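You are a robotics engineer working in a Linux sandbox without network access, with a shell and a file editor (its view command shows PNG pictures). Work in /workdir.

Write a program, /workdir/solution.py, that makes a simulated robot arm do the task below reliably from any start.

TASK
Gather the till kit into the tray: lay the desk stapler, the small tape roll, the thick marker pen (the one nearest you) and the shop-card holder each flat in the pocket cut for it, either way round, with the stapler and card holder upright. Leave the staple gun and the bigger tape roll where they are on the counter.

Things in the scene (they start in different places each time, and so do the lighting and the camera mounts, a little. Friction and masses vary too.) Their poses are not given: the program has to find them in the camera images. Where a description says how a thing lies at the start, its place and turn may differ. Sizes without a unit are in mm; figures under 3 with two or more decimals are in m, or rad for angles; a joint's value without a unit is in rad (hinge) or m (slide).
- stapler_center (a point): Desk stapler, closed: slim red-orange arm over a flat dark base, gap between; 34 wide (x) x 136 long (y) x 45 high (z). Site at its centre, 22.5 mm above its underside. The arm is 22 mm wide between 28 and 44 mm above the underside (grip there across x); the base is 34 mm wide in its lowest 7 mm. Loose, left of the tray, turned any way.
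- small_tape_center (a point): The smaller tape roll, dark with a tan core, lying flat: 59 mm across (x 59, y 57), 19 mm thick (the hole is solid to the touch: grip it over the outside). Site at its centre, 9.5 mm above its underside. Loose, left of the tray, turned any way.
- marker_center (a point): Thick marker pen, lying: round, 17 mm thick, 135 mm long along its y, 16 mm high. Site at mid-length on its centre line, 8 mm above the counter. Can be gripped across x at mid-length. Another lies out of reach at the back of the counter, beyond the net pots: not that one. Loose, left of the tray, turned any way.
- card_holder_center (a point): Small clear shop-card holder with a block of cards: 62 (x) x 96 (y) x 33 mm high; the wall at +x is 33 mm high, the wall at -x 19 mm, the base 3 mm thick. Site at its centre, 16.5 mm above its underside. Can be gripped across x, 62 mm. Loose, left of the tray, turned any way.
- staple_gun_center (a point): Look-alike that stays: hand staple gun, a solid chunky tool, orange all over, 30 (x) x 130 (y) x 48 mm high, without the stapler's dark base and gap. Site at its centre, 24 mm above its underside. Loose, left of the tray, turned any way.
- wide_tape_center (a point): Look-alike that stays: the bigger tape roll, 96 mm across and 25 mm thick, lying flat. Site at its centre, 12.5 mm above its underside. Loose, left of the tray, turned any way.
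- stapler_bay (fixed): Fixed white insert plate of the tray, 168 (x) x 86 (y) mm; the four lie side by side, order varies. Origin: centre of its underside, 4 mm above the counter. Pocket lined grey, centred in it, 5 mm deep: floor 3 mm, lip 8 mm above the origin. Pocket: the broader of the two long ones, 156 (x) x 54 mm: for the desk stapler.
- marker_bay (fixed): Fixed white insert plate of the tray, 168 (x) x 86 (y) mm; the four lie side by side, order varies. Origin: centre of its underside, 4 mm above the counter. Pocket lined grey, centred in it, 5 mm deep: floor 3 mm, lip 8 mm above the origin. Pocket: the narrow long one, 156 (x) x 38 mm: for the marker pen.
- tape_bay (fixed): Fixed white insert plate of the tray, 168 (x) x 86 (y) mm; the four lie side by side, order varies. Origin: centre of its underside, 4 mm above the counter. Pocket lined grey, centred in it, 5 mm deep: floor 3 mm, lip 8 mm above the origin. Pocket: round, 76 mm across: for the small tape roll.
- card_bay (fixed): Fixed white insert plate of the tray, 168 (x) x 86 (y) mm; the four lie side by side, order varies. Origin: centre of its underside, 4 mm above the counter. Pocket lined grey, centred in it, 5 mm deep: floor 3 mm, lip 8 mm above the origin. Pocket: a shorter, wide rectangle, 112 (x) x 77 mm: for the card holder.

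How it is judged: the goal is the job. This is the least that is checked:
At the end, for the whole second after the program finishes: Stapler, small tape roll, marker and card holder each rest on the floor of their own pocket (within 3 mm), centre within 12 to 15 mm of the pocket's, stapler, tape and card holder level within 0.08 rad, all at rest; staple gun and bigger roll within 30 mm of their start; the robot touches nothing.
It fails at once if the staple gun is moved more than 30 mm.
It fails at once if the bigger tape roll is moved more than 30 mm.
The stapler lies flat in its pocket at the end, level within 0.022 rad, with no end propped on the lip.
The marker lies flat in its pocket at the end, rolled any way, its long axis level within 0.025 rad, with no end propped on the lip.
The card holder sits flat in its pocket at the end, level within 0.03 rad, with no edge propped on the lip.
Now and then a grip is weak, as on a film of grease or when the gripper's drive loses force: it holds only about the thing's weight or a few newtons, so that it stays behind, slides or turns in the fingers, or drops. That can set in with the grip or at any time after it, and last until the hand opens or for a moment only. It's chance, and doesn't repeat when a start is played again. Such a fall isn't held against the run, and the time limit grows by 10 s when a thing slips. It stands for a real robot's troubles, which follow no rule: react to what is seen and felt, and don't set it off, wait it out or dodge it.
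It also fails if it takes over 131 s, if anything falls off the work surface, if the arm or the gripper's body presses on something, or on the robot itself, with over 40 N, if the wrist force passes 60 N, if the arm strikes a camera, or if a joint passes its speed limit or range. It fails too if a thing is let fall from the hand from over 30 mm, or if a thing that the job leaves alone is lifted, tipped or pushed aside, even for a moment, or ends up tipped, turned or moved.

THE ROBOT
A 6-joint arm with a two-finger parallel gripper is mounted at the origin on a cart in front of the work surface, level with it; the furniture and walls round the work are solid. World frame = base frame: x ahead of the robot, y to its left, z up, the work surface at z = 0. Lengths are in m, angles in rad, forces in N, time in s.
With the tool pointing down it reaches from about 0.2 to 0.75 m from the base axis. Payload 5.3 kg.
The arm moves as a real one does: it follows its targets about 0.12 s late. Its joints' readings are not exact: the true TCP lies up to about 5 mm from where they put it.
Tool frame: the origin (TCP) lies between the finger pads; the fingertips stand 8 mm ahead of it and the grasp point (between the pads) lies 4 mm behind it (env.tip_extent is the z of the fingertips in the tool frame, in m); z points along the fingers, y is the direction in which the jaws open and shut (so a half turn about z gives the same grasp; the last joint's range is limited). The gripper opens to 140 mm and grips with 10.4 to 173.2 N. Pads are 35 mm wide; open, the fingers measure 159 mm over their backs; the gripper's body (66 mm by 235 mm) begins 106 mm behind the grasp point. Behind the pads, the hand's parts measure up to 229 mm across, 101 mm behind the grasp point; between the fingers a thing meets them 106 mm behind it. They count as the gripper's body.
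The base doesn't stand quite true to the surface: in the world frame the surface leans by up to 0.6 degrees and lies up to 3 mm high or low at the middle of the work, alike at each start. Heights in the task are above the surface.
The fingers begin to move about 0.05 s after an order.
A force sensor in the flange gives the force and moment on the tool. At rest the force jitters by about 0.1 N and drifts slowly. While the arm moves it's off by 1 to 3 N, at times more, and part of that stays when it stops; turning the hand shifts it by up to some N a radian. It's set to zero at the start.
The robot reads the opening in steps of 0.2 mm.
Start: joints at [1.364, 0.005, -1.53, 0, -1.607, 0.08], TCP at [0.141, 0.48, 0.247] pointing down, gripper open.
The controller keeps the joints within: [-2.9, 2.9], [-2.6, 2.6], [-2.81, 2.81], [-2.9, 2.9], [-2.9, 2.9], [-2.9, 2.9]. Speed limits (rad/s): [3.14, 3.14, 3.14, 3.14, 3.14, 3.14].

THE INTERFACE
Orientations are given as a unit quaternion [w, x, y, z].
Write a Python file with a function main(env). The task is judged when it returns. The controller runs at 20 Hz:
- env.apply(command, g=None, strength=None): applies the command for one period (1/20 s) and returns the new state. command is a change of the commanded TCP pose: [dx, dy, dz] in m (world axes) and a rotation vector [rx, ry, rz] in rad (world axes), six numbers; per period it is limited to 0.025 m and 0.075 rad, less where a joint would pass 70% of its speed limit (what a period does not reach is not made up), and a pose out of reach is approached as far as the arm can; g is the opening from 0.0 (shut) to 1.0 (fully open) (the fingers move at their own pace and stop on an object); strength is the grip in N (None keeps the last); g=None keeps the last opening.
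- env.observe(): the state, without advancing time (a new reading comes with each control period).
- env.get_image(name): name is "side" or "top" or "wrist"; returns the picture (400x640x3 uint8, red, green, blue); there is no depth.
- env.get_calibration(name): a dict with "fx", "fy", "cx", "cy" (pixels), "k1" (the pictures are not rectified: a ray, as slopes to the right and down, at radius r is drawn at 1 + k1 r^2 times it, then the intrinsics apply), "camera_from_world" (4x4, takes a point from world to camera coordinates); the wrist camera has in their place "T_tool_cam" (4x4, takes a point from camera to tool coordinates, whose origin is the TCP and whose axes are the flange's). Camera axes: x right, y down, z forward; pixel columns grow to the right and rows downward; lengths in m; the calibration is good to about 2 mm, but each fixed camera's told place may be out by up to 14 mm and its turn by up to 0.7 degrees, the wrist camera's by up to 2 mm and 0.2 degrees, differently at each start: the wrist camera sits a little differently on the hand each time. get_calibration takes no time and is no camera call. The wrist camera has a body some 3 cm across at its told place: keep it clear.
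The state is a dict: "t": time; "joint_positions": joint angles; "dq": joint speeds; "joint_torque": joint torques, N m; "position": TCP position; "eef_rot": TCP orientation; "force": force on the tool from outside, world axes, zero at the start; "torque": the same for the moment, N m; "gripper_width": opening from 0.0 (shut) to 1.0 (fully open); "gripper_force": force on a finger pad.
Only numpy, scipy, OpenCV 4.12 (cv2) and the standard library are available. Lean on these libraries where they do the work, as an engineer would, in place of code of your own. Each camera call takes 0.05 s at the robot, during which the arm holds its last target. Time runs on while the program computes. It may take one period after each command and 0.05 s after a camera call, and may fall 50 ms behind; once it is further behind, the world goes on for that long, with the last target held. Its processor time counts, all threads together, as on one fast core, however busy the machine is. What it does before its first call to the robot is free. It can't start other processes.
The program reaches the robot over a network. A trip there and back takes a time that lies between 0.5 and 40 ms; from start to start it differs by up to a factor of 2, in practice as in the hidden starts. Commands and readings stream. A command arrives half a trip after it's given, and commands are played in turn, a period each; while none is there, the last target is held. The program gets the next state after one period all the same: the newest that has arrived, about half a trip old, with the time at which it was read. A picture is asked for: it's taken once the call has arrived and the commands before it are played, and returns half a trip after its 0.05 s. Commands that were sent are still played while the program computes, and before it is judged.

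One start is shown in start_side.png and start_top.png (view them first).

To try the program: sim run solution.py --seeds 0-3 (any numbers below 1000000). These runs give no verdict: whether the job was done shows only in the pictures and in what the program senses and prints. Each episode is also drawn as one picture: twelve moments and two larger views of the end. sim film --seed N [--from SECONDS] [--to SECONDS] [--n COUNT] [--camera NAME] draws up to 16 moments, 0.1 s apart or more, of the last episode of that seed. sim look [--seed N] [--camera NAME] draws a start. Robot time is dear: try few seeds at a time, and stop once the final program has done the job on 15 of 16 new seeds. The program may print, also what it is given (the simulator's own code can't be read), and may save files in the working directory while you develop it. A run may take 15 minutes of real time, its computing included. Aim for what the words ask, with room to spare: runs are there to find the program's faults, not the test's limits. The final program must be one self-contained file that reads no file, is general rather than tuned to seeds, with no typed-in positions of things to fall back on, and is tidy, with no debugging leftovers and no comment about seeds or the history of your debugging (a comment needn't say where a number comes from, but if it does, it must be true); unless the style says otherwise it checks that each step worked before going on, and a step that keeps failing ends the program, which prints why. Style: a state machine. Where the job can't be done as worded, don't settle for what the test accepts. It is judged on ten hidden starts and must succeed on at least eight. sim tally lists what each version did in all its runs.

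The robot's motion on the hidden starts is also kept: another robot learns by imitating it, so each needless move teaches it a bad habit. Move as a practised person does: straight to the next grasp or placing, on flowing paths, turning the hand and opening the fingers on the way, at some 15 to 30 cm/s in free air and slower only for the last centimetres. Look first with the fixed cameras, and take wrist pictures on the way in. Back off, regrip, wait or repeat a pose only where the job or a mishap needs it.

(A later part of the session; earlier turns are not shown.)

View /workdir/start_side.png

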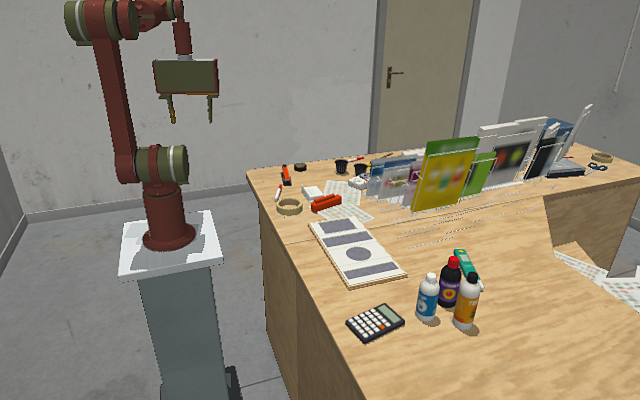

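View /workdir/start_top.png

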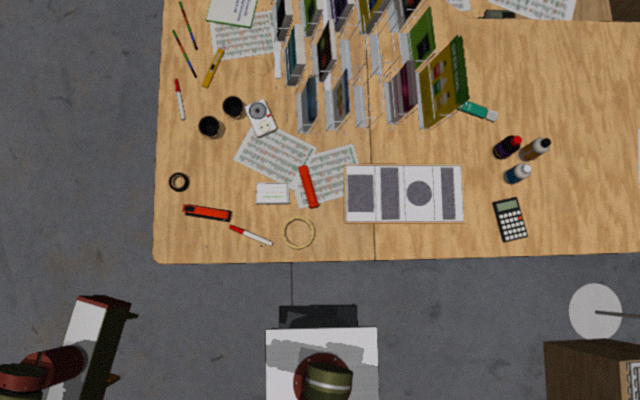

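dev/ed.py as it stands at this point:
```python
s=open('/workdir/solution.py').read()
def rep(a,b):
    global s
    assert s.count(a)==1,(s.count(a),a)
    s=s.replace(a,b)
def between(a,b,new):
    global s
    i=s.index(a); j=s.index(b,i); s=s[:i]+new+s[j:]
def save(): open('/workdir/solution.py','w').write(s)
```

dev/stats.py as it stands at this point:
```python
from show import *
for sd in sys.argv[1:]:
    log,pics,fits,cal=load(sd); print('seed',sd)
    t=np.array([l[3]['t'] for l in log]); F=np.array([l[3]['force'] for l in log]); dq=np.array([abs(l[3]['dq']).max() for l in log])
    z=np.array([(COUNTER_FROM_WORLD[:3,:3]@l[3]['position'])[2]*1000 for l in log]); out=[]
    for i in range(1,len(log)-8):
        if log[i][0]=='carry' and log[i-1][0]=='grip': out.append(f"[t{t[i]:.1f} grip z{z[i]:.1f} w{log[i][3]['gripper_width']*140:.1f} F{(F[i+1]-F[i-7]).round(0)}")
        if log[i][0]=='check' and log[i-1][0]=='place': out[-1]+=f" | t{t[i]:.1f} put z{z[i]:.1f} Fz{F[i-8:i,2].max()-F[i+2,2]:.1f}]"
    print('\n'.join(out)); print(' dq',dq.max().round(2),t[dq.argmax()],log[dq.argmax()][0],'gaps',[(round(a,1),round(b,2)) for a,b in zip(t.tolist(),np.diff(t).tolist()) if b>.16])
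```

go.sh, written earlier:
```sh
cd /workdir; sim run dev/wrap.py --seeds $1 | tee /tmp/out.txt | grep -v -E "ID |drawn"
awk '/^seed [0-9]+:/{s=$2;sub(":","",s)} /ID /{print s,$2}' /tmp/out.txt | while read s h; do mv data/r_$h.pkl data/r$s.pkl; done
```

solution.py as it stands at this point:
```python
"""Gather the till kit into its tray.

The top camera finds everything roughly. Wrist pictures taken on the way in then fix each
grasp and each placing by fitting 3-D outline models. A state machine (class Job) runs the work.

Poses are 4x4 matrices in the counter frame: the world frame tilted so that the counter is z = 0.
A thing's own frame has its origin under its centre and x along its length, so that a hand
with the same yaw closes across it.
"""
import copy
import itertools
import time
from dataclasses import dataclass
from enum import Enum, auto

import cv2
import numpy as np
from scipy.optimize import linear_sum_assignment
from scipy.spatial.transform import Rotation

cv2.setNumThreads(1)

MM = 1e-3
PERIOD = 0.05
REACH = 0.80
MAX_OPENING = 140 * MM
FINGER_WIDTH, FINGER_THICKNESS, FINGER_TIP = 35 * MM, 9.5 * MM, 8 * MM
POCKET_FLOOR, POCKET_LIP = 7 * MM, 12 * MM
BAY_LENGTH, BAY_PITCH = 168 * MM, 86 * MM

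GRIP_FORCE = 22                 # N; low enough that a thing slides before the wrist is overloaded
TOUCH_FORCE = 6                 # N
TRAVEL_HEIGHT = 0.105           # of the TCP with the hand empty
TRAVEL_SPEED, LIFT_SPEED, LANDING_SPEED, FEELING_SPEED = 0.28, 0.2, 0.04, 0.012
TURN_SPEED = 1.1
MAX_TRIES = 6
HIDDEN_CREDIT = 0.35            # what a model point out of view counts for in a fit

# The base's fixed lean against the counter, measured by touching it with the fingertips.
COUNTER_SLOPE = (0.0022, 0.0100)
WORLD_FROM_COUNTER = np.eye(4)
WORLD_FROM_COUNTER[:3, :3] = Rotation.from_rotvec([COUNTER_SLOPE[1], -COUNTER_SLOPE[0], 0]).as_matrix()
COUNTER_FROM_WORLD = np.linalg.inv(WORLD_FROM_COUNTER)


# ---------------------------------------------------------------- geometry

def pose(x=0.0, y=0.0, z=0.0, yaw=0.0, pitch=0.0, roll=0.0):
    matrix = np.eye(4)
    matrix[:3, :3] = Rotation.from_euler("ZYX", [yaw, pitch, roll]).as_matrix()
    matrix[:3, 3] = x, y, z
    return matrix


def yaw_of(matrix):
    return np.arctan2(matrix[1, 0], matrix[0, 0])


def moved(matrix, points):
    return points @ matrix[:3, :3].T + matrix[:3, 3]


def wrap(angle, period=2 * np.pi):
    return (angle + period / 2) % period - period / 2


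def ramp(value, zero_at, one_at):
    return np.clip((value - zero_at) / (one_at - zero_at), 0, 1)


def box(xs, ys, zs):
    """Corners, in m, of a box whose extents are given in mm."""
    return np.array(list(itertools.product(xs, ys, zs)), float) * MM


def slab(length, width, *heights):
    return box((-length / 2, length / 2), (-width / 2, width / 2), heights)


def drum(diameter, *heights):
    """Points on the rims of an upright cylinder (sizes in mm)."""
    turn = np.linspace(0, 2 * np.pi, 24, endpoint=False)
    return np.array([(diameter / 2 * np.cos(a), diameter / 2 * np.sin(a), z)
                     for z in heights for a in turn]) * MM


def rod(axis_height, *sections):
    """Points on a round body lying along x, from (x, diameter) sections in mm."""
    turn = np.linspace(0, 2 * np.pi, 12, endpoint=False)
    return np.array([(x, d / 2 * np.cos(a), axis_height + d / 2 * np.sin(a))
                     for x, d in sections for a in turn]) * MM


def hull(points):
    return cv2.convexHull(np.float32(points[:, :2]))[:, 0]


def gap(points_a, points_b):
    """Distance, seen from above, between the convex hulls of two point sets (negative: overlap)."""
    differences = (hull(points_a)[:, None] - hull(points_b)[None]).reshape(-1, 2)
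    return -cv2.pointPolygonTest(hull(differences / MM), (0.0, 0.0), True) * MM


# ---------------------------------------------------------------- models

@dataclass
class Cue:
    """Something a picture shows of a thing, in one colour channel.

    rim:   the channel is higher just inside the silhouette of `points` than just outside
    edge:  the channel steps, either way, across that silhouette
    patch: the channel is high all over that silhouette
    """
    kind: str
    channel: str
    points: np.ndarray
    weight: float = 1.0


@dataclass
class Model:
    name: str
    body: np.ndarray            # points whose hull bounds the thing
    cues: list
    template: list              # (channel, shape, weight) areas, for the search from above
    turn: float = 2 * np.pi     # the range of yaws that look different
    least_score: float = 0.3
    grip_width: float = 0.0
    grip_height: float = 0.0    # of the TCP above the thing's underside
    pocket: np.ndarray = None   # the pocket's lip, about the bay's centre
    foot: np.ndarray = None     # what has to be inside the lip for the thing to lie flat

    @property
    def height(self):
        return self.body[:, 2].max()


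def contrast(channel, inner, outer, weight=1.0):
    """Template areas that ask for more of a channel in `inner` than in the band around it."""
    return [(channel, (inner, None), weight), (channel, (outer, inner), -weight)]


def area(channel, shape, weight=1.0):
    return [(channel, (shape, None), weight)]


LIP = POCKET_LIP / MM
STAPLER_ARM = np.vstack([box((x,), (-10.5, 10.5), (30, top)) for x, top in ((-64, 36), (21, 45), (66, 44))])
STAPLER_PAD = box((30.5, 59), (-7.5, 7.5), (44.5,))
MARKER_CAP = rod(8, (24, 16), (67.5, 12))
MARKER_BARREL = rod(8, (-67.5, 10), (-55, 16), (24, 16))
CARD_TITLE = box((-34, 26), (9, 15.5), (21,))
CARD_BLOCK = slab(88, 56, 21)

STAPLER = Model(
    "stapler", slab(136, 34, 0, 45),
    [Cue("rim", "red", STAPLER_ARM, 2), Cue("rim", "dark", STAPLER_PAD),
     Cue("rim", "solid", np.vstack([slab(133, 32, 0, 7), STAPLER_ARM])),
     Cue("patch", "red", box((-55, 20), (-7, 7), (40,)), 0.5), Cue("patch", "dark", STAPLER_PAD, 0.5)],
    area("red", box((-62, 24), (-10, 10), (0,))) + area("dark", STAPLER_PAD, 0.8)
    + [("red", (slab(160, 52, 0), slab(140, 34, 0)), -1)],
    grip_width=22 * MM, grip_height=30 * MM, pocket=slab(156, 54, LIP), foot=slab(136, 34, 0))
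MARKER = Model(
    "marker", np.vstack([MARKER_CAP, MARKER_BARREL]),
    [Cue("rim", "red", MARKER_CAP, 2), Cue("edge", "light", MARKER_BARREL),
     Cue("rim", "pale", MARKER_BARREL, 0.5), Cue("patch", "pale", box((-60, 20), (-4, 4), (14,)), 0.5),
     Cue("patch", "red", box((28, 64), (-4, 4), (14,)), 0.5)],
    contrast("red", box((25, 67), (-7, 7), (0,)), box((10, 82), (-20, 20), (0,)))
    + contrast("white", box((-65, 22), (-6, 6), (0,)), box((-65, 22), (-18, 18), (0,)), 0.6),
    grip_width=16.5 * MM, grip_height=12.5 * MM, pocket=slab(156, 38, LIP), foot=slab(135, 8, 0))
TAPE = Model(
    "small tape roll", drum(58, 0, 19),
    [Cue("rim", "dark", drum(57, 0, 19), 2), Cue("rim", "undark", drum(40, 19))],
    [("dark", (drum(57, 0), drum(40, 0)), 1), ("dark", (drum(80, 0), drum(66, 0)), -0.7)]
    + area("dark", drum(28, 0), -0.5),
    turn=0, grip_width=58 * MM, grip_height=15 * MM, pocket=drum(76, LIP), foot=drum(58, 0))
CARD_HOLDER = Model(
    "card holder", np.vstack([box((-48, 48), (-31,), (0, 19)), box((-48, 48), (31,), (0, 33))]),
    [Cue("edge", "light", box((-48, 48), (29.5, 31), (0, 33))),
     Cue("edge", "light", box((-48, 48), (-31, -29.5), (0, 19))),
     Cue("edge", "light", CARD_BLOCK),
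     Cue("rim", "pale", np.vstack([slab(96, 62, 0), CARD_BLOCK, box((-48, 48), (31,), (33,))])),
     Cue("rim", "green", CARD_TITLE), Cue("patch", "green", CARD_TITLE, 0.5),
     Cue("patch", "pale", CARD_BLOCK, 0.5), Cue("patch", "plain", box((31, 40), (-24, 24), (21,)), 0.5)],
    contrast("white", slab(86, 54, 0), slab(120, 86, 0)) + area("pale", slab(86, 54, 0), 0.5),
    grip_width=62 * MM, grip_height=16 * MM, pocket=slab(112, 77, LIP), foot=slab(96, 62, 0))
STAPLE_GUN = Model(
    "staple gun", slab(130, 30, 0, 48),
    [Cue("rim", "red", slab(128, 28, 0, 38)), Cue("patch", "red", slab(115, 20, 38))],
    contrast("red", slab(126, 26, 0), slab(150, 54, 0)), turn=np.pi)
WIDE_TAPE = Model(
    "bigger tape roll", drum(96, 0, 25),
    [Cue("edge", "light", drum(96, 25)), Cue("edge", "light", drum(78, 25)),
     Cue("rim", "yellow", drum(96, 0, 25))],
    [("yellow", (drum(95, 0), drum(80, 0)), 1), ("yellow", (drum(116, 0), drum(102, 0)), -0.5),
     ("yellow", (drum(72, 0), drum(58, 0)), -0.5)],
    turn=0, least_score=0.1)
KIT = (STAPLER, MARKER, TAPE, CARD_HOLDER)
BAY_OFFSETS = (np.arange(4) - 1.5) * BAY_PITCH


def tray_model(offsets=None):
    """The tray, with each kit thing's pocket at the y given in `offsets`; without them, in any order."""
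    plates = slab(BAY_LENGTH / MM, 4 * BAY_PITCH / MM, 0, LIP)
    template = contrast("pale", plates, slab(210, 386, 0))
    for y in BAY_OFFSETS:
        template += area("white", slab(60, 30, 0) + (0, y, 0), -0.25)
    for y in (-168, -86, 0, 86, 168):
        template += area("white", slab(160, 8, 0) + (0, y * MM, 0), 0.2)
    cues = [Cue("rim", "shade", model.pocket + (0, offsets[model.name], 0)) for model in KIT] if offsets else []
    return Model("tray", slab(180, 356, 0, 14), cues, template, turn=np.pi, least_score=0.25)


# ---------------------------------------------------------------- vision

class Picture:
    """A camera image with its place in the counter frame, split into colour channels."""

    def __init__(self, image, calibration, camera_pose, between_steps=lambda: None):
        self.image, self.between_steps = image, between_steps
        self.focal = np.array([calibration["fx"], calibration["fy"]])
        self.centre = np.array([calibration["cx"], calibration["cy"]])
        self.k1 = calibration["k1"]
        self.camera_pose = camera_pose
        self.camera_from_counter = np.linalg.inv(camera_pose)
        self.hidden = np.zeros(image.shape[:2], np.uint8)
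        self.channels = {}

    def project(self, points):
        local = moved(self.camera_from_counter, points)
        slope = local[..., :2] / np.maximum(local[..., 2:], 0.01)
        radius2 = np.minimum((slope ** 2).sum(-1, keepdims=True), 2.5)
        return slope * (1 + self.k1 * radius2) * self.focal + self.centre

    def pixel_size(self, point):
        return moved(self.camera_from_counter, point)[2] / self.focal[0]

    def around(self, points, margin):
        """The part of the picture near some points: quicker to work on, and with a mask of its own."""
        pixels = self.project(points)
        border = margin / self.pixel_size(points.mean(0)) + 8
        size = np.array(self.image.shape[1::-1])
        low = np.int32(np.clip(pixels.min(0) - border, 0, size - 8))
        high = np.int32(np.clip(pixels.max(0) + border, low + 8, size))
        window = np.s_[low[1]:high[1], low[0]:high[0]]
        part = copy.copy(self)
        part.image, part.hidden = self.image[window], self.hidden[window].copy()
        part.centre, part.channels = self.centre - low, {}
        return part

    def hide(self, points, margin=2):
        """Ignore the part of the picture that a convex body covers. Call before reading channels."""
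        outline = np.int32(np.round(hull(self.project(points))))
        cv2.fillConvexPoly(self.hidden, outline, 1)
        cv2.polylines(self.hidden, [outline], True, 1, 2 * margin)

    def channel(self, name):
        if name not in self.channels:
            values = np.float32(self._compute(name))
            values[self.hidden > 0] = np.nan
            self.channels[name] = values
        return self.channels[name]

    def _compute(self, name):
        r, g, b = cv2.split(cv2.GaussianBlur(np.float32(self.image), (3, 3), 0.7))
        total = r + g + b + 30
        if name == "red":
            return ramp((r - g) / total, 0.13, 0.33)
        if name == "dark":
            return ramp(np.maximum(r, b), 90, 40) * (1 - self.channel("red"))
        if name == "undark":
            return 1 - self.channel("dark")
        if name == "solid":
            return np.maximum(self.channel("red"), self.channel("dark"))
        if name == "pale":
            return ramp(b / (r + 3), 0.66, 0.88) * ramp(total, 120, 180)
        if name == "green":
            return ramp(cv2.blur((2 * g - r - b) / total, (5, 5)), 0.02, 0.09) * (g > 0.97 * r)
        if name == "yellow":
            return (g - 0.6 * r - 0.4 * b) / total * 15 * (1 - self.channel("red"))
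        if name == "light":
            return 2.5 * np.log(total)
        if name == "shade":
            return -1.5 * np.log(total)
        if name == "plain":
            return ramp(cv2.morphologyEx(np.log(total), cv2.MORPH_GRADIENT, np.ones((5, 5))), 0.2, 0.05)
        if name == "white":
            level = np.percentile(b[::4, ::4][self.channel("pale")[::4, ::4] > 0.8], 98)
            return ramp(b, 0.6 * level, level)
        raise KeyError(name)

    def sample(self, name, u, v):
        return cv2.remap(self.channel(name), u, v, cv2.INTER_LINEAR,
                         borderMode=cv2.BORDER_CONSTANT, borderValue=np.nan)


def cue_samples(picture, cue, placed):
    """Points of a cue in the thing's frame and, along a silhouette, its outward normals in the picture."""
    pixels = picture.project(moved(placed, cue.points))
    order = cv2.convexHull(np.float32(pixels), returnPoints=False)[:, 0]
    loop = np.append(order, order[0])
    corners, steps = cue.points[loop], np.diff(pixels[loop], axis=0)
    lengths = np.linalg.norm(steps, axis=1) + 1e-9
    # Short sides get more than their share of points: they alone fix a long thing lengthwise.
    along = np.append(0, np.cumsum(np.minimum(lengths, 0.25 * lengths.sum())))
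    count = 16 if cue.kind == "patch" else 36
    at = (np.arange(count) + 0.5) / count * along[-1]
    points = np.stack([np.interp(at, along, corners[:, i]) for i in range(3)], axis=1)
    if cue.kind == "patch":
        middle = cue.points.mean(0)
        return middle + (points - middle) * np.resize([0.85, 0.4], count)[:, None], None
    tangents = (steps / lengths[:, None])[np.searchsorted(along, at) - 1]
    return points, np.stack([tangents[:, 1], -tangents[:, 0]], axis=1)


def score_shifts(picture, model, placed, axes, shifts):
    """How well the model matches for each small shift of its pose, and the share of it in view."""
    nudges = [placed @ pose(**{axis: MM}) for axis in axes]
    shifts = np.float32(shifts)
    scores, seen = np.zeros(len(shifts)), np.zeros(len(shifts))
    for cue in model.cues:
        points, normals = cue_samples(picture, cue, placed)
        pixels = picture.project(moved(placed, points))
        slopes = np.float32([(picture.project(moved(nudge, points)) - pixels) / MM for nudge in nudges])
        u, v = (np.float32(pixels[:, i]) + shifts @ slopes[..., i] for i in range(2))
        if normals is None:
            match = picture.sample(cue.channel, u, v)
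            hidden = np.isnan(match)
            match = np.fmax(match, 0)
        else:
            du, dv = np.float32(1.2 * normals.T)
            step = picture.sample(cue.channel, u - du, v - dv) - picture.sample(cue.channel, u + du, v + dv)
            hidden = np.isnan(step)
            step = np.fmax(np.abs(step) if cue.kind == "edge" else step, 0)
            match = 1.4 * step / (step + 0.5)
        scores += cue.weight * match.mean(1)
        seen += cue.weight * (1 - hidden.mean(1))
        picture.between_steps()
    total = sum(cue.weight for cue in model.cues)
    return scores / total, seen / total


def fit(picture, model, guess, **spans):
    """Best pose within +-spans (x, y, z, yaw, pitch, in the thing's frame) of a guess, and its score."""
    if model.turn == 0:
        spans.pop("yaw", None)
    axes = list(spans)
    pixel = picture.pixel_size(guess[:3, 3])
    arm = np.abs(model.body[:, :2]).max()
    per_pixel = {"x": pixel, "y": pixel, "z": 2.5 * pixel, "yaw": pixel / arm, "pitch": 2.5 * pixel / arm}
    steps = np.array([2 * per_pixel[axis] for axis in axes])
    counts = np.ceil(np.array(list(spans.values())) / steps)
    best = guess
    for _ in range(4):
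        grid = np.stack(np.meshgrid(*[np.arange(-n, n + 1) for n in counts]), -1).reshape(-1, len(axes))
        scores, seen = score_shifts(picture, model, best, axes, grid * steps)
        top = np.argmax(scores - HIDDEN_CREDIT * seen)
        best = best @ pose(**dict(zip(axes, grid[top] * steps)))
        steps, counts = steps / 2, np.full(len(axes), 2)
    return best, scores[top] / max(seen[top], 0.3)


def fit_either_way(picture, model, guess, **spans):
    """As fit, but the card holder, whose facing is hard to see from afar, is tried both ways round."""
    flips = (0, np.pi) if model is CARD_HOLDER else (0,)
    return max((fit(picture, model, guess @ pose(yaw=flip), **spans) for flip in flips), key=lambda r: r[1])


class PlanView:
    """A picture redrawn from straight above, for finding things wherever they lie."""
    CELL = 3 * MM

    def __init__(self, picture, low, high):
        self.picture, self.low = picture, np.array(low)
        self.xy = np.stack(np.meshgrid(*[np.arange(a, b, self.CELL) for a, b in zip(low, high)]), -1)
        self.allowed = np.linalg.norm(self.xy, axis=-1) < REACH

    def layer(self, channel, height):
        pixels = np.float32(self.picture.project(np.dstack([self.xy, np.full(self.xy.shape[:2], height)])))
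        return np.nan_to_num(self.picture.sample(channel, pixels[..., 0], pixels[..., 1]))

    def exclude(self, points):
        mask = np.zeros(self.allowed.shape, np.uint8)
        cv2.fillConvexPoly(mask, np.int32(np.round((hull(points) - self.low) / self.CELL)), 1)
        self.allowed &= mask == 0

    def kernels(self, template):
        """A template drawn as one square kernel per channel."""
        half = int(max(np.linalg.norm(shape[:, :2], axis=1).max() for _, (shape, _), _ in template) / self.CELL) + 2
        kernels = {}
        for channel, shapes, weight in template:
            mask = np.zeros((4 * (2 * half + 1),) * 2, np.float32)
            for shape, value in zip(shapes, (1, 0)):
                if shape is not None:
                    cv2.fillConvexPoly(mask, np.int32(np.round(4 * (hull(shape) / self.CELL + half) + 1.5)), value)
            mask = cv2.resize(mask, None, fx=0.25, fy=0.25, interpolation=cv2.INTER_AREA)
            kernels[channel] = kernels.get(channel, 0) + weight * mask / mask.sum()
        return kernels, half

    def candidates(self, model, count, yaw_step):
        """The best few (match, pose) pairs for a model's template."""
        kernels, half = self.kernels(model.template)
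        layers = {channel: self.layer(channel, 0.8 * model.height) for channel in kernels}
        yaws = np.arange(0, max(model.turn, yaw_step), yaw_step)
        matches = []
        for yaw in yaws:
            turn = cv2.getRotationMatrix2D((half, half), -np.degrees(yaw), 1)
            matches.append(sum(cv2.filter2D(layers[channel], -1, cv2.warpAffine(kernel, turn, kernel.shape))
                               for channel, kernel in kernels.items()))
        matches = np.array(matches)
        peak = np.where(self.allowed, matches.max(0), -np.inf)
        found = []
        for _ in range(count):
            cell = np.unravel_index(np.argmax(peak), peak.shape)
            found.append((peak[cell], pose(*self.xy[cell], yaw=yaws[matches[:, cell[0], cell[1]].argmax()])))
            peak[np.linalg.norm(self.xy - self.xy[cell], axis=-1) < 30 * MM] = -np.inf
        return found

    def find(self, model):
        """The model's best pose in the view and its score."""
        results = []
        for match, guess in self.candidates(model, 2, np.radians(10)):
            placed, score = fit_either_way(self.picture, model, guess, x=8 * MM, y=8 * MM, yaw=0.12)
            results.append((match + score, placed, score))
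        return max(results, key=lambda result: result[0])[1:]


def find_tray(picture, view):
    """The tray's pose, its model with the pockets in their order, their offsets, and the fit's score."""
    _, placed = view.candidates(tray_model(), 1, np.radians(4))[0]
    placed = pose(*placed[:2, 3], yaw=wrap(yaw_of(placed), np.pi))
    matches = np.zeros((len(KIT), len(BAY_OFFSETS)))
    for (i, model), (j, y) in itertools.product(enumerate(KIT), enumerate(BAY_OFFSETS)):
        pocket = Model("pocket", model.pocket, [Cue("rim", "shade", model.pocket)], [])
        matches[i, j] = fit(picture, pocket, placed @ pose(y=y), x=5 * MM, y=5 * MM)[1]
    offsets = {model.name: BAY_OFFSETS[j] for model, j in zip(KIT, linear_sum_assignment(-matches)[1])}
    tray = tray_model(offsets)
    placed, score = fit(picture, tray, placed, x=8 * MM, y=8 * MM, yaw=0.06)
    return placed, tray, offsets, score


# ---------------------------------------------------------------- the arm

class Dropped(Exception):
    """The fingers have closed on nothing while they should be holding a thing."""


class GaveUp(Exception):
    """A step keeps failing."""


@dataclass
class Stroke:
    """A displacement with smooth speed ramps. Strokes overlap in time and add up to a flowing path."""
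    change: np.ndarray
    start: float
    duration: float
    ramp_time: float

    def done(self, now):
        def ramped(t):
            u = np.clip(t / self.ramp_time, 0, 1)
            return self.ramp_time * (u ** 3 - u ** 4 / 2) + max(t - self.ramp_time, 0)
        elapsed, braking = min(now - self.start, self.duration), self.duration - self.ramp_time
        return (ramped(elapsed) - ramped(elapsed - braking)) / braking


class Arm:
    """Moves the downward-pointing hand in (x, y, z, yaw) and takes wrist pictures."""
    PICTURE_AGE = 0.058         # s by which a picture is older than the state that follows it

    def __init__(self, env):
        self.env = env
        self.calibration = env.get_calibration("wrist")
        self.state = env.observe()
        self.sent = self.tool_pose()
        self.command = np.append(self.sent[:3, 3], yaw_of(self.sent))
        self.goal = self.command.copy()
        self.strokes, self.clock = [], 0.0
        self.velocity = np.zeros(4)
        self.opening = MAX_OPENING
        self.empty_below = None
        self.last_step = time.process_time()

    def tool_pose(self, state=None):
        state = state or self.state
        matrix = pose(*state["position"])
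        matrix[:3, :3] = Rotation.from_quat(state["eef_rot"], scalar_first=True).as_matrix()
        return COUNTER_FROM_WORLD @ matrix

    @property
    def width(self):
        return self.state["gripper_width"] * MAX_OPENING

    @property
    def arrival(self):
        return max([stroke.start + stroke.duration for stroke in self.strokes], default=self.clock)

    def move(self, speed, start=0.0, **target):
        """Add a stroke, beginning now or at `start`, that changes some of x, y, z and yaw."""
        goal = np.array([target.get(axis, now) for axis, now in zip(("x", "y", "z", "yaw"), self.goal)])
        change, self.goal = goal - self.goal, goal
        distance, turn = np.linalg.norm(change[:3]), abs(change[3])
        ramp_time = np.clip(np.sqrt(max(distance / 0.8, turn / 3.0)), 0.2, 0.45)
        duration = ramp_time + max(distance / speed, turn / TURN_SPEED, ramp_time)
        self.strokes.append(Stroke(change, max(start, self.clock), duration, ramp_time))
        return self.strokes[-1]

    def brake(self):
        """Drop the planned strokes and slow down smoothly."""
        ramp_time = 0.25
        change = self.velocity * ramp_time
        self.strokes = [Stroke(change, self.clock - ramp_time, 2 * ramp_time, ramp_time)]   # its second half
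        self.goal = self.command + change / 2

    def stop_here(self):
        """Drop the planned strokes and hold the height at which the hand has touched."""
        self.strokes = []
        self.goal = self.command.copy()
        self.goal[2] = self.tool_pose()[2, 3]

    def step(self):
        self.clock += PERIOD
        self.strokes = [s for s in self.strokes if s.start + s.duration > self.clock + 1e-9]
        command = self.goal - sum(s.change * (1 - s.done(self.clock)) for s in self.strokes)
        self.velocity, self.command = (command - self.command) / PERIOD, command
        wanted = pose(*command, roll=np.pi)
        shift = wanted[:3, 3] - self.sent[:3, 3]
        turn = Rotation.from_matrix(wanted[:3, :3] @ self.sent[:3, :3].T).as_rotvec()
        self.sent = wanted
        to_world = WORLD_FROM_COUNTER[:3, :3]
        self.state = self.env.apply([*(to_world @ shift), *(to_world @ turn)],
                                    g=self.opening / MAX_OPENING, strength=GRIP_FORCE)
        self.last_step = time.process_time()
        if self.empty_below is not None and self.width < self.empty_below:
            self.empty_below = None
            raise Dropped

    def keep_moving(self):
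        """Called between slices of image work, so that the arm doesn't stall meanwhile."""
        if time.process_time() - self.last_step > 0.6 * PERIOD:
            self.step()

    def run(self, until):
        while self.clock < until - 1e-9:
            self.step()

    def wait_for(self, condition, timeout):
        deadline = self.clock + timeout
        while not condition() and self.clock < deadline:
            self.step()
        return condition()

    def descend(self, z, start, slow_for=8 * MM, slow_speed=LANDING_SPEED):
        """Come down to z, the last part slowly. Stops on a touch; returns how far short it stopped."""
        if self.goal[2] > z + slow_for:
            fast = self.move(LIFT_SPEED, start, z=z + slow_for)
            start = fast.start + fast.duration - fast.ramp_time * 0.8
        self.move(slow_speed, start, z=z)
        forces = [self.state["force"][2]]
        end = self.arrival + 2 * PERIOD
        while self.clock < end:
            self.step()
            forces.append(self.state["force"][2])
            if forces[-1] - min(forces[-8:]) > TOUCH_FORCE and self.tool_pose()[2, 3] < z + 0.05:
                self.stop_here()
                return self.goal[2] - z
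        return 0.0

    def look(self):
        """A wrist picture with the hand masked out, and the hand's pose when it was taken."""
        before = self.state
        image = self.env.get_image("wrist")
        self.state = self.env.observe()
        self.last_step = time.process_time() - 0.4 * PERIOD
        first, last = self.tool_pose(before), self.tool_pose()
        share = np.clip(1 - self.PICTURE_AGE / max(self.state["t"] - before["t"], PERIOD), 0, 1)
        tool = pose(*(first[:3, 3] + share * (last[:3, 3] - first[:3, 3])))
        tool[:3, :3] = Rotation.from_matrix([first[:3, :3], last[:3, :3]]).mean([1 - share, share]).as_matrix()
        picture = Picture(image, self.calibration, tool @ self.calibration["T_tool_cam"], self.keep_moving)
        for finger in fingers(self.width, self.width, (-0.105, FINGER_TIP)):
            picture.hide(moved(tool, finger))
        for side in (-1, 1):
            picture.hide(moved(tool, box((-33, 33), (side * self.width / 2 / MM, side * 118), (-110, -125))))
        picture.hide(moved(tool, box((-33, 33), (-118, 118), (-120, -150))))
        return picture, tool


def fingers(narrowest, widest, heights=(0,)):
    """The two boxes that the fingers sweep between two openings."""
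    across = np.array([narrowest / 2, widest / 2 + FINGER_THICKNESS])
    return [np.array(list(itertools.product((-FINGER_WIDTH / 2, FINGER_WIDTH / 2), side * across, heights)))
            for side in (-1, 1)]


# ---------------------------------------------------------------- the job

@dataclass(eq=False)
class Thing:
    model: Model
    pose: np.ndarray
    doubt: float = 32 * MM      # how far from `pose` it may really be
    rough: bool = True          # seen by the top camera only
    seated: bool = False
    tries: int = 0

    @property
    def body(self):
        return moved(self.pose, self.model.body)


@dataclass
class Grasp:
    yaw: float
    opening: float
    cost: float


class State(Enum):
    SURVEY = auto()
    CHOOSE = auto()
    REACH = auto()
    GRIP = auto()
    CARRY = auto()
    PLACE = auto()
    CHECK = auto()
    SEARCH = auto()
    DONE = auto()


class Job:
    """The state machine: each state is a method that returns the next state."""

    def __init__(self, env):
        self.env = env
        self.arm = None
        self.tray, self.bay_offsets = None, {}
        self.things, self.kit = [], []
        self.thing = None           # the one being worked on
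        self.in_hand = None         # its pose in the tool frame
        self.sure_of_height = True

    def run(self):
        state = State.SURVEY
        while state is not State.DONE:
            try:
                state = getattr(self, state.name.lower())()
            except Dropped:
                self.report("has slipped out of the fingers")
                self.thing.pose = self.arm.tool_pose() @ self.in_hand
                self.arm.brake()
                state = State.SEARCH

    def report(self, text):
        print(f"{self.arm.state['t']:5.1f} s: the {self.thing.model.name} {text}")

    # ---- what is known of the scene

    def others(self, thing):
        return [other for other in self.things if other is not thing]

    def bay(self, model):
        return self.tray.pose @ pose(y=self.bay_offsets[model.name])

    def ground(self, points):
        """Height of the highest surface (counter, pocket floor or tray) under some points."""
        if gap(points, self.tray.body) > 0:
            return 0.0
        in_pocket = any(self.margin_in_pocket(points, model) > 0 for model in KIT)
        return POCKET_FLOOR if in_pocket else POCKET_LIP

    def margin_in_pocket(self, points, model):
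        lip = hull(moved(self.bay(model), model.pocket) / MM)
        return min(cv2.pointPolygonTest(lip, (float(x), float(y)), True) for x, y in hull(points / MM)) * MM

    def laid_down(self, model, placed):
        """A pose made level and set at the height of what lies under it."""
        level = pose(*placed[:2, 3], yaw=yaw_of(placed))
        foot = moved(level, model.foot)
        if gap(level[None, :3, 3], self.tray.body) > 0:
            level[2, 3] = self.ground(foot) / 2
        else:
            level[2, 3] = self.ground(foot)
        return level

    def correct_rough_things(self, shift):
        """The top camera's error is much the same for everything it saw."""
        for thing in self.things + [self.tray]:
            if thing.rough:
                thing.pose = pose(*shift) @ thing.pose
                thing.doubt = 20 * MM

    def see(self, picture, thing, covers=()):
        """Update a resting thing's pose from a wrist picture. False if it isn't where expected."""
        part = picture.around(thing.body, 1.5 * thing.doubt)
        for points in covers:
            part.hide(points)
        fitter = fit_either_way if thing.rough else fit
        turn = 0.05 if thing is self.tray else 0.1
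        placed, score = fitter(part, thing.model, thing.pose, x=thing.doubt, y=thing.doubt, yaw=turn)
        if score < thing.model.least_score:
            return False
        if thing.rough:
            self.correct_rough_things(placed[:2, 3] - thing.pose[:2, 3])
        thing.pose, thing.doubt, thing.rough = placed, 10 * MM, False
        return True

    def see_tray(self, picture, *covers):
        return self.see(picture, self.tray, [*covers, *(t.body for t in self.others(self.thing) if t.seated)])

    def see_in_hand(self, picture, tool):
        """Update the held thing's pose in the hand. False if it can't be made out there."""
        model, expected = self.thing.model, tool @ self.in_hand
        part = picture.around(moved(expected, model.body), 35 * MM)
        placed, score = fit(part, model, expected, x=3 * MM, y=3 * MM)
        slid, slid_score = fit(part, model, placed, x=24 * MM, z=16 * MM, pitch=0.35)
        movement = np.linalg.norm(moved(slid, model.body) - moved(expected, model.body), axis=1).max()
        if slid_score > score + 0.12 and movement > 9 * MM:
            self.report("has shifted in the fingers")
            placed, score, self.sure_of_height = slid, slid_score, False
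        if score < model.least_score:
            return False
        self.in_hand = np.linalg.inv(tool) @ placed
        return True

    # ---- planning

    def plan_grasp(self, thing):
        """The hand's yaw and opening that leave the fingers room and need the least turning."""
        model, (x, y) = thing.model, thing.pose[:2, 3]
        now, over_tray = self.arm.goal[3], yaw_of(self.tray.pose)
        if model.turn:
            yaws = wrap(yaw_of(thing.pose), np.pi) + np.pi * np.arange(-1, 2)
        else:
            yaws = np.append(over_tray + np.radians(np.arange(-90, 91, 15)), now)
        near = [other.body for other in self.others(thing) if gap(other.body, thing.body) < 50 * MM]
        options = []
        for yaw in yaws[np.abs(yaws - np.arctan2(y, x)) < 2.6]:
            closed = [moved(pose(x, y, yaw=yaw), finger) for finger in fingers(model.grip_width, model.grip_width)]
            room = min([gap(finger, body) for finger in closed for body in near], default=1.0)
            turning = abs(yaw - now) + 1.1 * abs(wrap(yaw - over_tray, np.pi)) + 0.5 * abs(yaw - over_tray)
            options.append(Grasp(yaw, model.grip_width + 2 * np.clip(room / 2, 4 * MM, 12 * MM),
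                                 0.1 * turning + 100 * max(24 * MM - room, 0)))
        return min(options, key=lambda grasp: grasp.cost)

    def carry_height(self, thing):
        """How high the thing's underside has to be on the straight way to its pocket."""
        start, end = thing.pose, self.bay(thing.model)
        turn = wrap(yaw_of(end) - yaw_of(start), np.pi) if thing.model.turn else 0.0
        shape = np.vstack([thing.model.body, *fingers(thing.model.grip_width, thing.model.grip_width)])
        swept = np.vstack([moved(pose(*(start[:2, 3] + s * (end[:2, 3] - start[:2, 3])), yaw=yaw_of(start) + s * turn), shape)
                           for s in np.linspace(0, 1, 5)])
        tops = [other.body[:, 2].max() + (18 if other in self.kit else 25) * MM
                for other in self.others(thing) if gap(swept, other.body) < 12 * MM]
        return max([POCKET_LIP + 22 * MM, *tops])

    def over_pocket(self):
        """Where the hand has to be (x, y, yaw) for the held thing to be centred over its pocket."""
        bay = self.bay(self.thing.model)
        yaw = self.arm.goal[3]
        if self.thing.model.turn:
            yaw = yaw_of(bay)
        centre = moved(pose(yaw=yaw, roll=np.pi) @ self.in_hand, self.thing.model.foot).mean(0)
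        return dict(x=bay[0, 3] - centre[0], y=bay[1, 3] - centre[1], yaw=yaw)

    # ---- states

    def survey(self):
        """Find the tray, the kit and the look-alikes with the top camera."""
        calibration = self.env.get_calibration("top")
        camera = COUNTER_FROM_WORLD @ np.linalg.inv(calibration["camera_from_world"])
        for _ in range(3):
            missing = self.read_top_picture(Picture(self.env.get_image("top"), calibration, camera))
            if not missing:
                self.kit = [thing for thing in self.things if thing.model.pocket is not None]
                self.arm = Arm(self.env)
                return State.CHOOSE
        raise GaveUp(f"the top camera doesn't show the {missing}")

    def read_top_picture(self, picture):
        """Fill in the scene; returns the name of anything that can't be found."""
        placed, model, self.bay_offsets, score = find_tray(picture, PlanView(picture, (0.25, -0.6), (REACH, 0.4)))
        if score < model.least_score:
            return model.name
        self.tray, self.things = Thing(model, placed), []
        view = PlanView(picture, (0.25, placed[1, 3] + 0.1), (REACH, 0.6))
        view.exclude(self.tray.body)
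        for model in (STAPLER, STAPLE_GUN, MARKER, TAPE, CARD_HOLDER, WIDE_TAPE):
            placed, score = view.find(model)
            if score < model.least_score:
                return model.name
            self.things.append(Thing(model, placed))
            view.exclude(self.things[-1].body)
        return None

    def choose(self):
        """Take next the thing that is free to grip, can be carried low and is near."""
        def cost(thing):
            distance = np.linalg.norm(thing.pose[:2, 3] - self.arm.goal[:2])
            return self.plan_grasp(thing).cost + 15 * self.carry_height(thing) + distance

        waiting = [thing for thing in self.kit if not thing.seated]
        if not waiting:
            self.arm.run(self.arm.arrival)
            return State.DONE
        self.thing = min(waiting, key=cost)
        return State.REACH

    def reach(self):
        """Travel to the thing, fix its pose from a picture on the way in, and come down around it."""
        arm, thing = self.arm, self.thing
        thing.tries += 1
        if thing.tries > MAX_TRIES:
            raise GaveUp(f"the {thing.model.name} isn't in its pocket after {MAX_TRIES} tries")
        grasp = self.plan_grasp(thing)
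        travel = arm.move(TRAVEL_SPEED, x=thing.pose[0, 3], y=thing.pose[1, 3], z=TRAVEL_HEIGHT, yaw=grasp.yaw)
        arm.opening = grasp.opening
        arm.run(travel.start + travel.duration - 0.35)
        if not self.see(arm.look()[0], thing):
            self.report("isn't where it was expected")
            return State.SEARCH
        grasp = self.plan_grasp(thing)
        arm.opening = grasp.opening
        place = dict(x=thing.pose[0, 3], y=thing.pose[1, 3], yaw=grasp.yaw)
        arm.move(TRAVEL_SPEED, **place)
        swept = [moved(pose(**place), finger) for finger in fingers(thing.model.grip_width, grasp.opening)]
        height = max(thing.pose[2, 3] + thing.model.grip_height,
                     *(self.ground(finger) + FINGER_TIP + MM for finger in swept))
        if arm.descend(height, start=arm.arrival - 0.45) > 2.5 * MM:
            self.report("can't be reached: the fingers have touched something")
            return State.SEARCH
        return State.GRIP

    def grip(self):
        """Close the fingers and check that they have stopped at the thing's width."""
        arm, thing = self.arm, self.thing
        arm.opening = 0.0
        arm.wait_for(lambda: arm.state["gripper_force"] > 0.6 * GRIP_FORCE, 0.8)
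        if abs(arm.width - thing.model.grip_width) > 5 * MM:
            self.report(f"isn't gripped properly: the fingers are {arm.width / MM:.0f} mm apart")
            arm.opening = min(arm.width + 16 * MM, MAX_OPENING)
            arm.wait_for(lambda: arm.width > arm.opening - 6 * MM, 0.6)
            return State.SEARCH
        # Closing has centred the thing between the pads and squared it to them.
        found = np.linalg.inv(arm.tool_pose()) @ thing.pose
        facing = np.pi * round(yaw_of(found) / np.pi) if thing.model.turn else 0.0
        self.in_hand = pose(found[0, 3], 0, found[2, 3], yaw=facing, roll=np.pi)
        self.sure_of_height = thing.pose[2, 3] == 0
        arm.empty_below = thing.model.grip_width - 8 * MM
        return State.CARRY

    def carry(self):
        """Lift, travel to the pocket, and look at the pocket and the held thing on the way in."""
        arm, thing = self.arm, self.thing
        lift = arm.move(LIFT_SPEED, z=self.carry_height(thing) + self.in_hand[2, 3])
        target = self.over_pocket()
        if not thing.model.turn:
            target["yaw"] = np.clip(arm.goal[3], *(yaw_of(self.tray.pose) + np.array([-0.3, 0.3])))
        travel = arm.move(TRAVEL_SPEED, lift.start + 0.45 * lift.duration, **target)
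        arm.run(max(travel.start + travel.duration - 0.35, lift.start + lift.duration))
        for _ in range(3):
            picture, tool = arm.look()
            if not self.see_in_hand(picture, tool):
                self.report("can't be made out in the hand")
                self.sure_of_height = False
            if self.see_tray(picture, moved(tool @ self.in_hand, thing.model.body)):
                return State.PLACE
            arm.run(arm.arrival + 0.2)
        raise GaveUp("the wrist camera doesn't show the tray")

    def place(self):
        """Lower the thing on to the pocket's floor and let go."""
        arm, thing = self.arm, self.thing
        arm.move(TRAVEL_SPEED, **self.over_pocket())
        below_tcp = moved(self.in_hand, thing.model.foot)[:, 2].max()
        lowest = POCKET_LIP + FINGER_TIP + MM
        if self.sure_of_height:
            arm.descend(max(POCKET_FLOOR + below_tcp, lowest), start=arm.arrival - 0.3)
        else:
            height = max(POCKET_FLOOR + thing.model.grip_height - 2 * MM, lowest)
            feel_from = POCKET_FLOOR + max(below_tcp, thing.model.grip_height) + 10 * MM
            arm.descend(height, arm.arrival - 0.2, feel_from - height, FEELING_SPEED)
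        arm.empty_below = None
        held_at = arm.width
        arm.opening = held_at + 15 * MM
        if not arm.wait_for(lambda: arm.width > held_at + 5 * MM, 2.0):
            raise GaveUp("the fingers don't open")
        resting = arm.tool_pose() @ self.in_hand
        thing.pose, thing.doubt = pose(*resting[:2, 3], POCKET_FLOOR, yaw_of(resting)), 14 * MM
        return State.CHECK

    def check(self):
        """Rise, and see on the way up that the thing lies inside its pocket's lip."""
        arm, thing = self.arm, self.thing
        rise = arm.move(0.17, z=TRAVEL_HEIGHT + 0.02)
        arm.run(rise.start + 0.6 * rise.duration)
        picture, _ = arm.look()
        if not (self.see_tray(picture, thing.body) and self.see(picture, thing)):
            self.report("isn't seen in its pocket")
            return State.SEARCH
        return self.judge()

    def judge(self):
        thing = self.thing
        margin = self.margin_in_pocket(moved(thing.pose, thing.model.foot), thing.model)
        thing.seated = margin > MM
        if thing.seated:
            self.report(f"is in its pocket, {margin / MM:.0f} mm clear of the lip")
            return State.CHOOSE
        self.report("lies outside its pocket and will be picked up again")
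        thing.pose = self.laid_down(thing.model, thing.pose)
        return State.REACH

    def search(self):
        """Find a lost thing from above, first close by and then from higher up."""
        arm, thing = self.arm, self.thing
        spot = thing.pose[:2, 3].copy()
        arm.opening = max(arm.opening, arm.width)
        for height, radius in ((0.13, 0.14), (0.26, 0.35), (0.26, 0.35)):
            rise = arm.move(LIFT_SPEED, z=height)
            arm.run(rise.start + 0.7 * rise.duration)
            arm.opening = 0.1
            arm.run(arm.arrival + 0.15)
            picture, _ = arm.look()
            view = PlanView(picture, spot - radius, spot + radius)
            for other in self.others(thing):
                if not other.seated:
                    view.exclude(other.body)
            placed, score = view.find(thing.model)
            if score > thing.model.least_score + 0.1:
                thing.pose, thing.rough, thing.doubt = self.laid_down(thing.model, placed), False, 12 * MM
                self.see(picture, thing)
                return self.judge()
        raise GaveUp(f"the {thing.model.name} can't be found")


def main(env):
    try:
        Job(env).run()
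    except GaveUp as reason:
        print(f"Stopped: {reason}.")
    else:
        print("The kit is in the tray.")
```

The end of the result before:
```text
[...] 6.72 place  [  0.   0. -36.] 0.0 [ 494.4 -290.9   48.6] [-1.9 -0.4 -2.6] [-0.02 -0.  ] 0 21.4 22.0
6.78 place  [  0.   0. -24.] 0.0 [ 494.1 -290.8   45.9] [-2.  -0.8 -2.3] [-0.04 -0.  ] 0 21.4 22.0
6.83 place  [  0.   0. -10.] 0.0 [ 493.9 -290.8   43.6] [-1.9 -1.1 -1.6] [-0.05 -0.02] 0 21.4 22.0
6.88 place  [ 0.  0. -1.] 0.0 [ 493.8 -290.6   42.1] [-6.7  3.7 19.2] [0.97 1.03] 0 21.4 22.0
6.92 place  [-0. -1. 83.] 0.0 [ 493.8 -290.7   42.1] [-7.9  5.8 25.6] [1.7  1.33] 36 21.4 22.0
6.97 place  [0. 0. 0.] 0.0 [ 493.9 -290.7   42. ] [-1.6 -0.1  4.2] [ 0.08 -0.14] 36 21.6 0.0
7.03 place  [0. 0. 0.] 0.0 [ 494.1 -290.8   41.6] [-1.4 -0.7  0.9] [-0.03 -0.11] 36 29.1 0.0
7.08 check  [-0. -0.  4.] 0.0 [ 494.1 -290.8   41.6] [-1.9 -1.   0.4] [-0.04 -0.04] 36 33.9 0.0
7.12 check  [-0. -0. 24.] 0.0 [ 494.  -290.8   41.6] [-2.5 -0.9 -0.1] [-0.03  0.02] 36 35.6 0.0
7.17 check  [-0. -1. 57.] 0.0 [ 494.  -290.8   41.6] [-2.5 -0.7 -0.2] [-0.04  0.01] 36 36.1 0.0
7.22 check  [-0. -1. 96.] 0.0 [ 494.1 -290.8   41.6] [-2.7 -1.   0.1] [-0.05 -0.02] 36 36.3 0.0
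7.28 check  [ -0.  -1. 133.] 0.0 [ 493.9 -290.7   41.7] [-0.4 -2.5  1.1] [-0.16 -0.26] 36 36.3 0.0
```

```bash
cd /workdir/dev; python3 - <<'E'
from ed import *
rep("TRAVEL_HEIGHT = 0.105           # of the TCP with the hand empty\nTRAVEL_SPEED, LIFT_SPEED, LANDING_SPEED, FEELING_SPEED = 0.28, 0.2, 0.04, 0.012",
"TRAVEL_HEIGHT, HOVER_HEIGHT = 0.125, 0.075      # of the TCP with the hand empty\nTRAVEL_SPEED, LIFT_SPEED, SINK_SPEED = 0.28, 0.19, 0.12\nGRASP_SPEED, LANDING_SPEED, FEELING_SPEED = 0.04, 0.022, 0.012")
rep("PICTURE_AGE = 0.058","PICTURE_AGE = 0.055")
rep("def descend(self, z, start, slow_for=8 * MM, slow_speed=LANDING_SPEED):","def descend(self, z, start, slow_for, slow_speed):")
rep("""        arm.run(travel.start + travel.duration - 0.35)
        if not self.see(""","""        arm.move(SINK_SPEED, travel.end - 0.35, z=HOVER_HEIGHT)
        arm.run(travel.end - 0.1)
        if not self.see(""")
rep("        arm.move(TRAVEL_SPEED, **place)\n","        correction = arm.move(TRAVEL_SPEED, **place)\n")
rep("arm.descend(height, start=arm.arrival - 0.45)","arm.descend(height, correction.end - 0.35, 8 * MM, GRASP_SPEED)")
rep("    def done(self, now):","    @property\n    def end(self):\n        return self.start + self.duration\n\n    def done(self, now):")
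rep("stroke.start + stroke.duration for","stroke.end for"); rep("s.start + s.duration >","s.end >"); rep("fast.start + fast.duration -","fast.end -")
between("        arm.run(max(travel.start","    def place(self)",'''        # A picture taken at speed can't be timed well enough to fix the tray: the first one comes later.
        arm.run(max(travel.end - (0.05 if self.tray.rough else 0.45), lift.end))
        picture, tool = arm.look()
        if not self.see_in_hand(picture, tool):
            self.report("can't be made out in the hand")
            self.sure_of_height = False
        for _ in range(3):
            if not self.tray.rough or self.see_tray(picture, moved(tool @ self.in_hand, thing.model.body)):
                return State.PLACE
            picture, tool = arm.look()
        raise GaveUp("the wrist camera doesn't show the tray")

''')
rep("lowest = POCKET_LIP + FINGER_TIP + MM","lowest = POCKET_LIP + FINGER_TIP + 0.3 * MM")
rep("arm.descend(max(POCKET_FLOOR + below_tcp, lowest), start=arm.arrival - 0.3)","arm.descend(max(POCKET_FLOOR + below_tcp, lowest), arm.arrival - 0.35, 8 * MM, LANDING_SPEED)")
rep("rise = arm.move(0.17, z=TRAVEL_HEIGHT + 0.02)","rise = arm.move(LIFT_SPEED, z=TRAVEL_HEIGHT)")
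rep("grip_height=12.5 * MM","grip_height=11.5 * MM"); rep("grip_width=16.5 * MM","grip_width=16 * MM")
rep("drum(57, 0, 19), 2), Cue(\"rim\", \"undark\", drum(40, 19))","drum(56, 0, 19), 2), Cue(\"rim\", \"undark\", drum(39.5, 19))")
rep("grip_width=58 * MM","grip_width=57 * MM")
save()
E
bash go.sh 10-21 | grep -v "clear of" ; python3 stats.py {10..21}
```

```text
seed 10: ran (35.96 s, 0.98 s of it while the program computed)
  peaks (forces smoothed over 0.04 s; joint_speed as a share of its limit): {'wrist_N': 6.25, 'joint_speed': 0.41}
  printed:
      4.8 s: the small tape roll has slipped out of the fingers
      5.6 s: the small tape roll lies outside its pocket and will be picked up again
    The kit is in the tray.
seed 11: ran (38.29 s, 1.15 s of it while the program computed)
  peaks (forces smoothed over 0.04 s; joint_speed as a share of its limit): {'wrist_N': 5.72, 'joint_speed': 0.5}
  printed:
     12.7 s: the stapler has slipped out of the fingers
     13.6 s: the stapler lies outside its pocket and will be picked up again
     30.2 s: the card holder has slipped out of the fingers
     31.1 s: the card holder lies outside its pocket and will be picked up again
    The kit is in the tray.
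seed 12: ran (32.11 s, 1.0 s of it while the program computed)
  peaks (forces smoothed over 0.04 s; joint_speed as a share of its limit): {'wrist_N': 6.11, 'joint_speed': 0.25}
  printed:
    The kit is in the tray.
seed 13: ran (37.49 s, 1.17 s of it while the program computed)
  peaks (forces smoothed over 0.04 s; joint_speed as a share of its limit): {'wrist_N': 6.61, 'joint_speed': 0.49}
  printed:
     26.2 s: the stapler has slipped out of the fingers
     27.1 s: the stapler lies outside its pocket and will be picked up again
     29.1 s: the stapler has slipped out of the fingers
     30.0 s: the stapler lies outside its pocket and will be picked up again
    The kit is in the tray.
seed 14: ran (27.93 s, 0.89 s of it while the program computed)
  peaks (forces smoothed over 0.04 s; joint_speed as a share of its limit): {'wrist_N': 20.01, 'joint_speed': 0.48}
  printed:
    The kit is in the tray.
seed 15: ran (31.84 s, 0.94 s of it while the program computed)
  peaks (forces smoothed over 0.04 s; joint_speed as a share of its limit): {'wrist_N': 6.41, 'joint_speed': 0.4}
  printed:
    The kit is in the tray.
seed 16: ran (32.5 s, 1.07 s of it while the program computed)
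  peaks (forces smoothed over 0.04 s; joint_speed as a share of its limit): {'wrist_N': 6.23, 'joint_speed': 0.37}
  printed:
    The kit is in the tray.
seed 17: ran (35.96 s, 1.03 s of it while the program computed)
  peaks (forces smoothed over 0.04 s; joint_speed as a share of its limit): {'wrist_N': 6.18, 'joint_speed': 0.29}
  printed:
     11.7 s: the card holder has slipped out of the fingers
     12.6 s: the card holder lies outside its pocket and will be picked up again
    The kit is in the tray.
seed 18: ran (33.96 s, 0.99 s of it while the program computed)
  peaks (forces smoothed over 0.04 s; joint_speed as a share of its limit): {'wrist_N': 5.18, 'joint_speed': 0.49}
  printed:
    The kit is in the tray.
seed 19: ran (32.84 s, 1.02 s of it while the program computed)
  peaks (forces smoothed over 0.04 s; joint_speed as a share of its limit): {'wrist_N': 6.39, 'joint_speed': 0.49}
  printed:
    The kit is in the tray.
seed 20: ran (32.65 s, 0.94 s of it while the program computed)
  peaks (forces smoothed over 0.04 s; joint_speed as a share of its limit): {'wrist_N': 6.7, 'joint_speed': 0.32}
  printed:
    The kit is in the tray.
seed 21: stopped at 30.29 s: the force at the wrist passed 60 N (30.29 s, 1.11 s of it while the program computed)
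  peaks (forces smoothed over 0.04 s; joint_speed as a share of its limit): {'wrist_N': 74.9, 'joint_speed': 0.25}
  printed:
     13.6 s: the card holder has slipped out of the fingers
     14.4 s: the card holder lies outside its pocket and will be picked up again
12 run
seed 10
[t4.4 grip z15.9 w55.6 F[ 0. -0.  1.]
[t7.2 grip z15.9 w55.3 F[ 0. -0.  1.] | t10.7 put z23.5 Fz0.1]
[t14.3 grip z16.7 w61.8 F[-1. -0.  1.] | t17.3 put z24.6 Fz-0.3]
[t22.0 grip z30.8 w21.4 F[-0. -0.  2.] | t25.9 put z38.7 Fz-0.0]
[t29.8 grip z12.3 w15.4 F[-0.  1.  2.] | t33.6 put z21.0 Fz-0.2]
 dq 1.3 27.975 reach gaps []
seed 11
[t4.1 grip z15.8 w55.6 F[ 0. -0.  2.] | t8.4 put z23.4 Fz0.4]
[t12.3 grip z30.7 w21.4 F[-0. -0.  1.]
[t15.2 grip z30.9 w21.4 F[-1. -1.  3.] | t17.8 put z38.5 Fz-0.5]
[t21.6 grip z12.4 w15.2 F[-0. -0.  0.] | t25.1 put z20.9 Fz-0.0]
[t29.8 grip z16.9 w61.8 F[-0. -0.  0.]
[t32.6 grip z17.0 w61.8 F[0. 0. 3.] | t36.0 put z24.7 Fz0.0]
 dq 1.57 16.4333 carry gaps [(13.4, 0.22), (30.8, 0.21)]
seed 12
[t4.6 grip z15.8 w55.3 F[-0.  0.  1.] | t8.2 put z23.4 Fz0.1]
[t11.8 grip z12.3 w15.2 F[0. 0. 2.] | t15.0 put z20.9 Fz0.1]
[t19.7 grip z30.9 w21.4 F[-0.  1.  1.] | t22.9 put z38.6 Fz-0.5]
[t26.5 grip z16.7 w61.8 F[-0. -0.  1.] | t29.8 put z24.5 Fz0.1]
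 dq 0.78 24.525 reach gaps []
seed 13
[t4.7 grip z15.7 w55.3 F[ 0. -0.  1.] | t7.6 put z23.3 Fz0.2]
[t11.2 grip z16.8 w61.8 F[ 0.  0. -1.] | t14.6 put z24.7 Fz0.3]
[t19.1 grip z12.3 w15.2 F[-0.  0.  1.] | t21.8 put z21.4 Fz0.2]
[t25.8 grip z30.8 w21.4 F[-1.  1.  1.]
[t28.6 grip z30.9 w21.4 F[-1.  0.  1.]
[t31.5 grip z30.8 w21.4 F[ 0. -0.  1.] | t35.3 put z38.8 Fz-0.0]
 dq 1.54 9.275 reach gaps [(26.9, 0.22), (29.8, 0.22)]
seed 14
[t3.9 grip z16.7 w61.8 F[0. 0. 1.] | t7.1 put z31.2 Fz21.3]
[t10.5 grip z12.3 w15.2 F[-0.  0.  2.] | t13.0 put z21.0 Fz0.3]
[t16.0 grip z15.8 w55.6 F[-0.  0.  2.] | t19.2 put z23.5 Fz-0.1]
[t22.9 grip z30.7 w21.4 F[-1.  0.  4.] | t25.8 put z38.5 Fz-0.6]
 dq 1.51 8.9083 reach gaps []
seed 15
[t4.3 grip z15.8 w55.6 F[-0.  1.  1.] | t7.5 put z23.4 Fz0.1]
[t10.8 grip z12.3 w15.2 F[-0. -1.  1.] | t13.3 put z20.9 Fz0.2]
[t16.9 grip z30.7 w21.4 F[ 0. -0.  1.] | t20.6 put z38.5 Fz-0.1]
[t25.6 grip z16.9 w61.8 F[ 0. -0.  1.] | t29.6 put z24.6 Fz0.0]
 dq 1.26 14.6583 reach gaps []
seed 16
[t4.1 grip z16.7 w61.8 F[ 0. -0.  0.] | t8.3 put z24.5 Fz1.0]
[t11.8 grip z30.8 w21.4 F[-0. -0.  1.] | t14.2 put z38.6 Fz-0.3]
[t18.0 grip z15.8 w55.6 F[0. 0. 2.] | t21.8 put z23.5 Fz-0.0]
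[t26.1 grip z12.4 w15.2 F[0. 0. 1.] | t30.2 put z21.0 Fz0.4]
 dq 1.15 12.6167 carry gaps []
seed 17
[t3.8 grip z30.8 w21.4 F[ 1. -0.  2.] | t7.8 put z38.5 Fz-0.1]
[t11.3 grip z16.8 w61.8 F[1. 0. 4.]
[t14.2 grip z17.0 w61.8 F[-0.  0.  2.] | t16.7 put z24.7 Fz-0.0]
[t20.2 grip z12.4 w15.2 F[0. 0. 3.] | t24.1 put z21.0 Fz-0.0]
[t29.4 grip z15.9 w55.6 F[ 0. -0.  1.] | t33.7 put z23.9 Fz2.5]
 dq 0.92 18.5917 reach gaps [(12.4, 0.19)]
seed 18
[t4.8 grip z30.7 w21.4 F[-0. -0.  1.] | t8.0 put z38.3 Fz0.5]
[t12.1 grip z16.0 w55.3 F[ 0. -0.  1.] | t15.3 put z23.6 Fz0.2]
[t18.8 grip z12.4 w15.4 F[-1.  0.  2.] | t22.7 put z21.0 Fz0.0]
[t27.6 grip z16.8 w61.8 F[ 0. -0.  1.] | t31.7 put z24.8 Fz1.1]
 dq 1.52 17.2417 reach gaps []
seed 19
[t4.4 grip z15.7 w55.6 F[-0. -0.  2.] | t7.5 put z23.3 Fz0.2]
[t10.8 grip z12.3 w15.2 F[-0.  0. -0.] | t13.4 put z20.9 Fz0.0]
[t17.5 grip z16.8 w61.8 F[-0. -0.  1.] | t21.4 put z24.6 Fz0.7]
[t26.2 grip z30.7 w21.4 F[-0.  0.  2.] | t30.7 put z38.8 Fz-0.0]
 dq 1.55 8.975 reach gaps []
seed 20
[t4.5 grip z15.7 w55.6 F[-0. -0.  1.] | t7.7 put z23.3 Fz0.2]
[t11.8 grip z16.8 w61.8 F[-0.  1.  1.] | t15.4 put z24.6 Fz0.0]
[t20.4 grip z12.5 w15.2 F[-1.  0.  2.] | t23.8 put z20.9 Fz0.0]
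[t27.3 grip z30.8 w21.4 F[ 0. -0.  2.] | t30.5 put z38.6 Fz-0.3]
 dq 1.02 9.7 reach gaps []
seed 21
[t4.4 grip z15.8 w55.6 F[ 0. -0.  1.] | t8.4 put z23.6 Fz0.2]
[t13.2 grip z16.8 w61.8 F[-0.  1.  1.]
[t16.2 grip z16.9 w61.8 F[ 0. -0.  2.] | t20.7 put z24.8 Fz1.0]
[t24.5 grip z30.8 w21.4 F[-1.  0.  3.] | t27.6 put z38.5 Fz-0.6]
 dq 0.79 26.175 carry gaps [(14.2, 0.21)]
```

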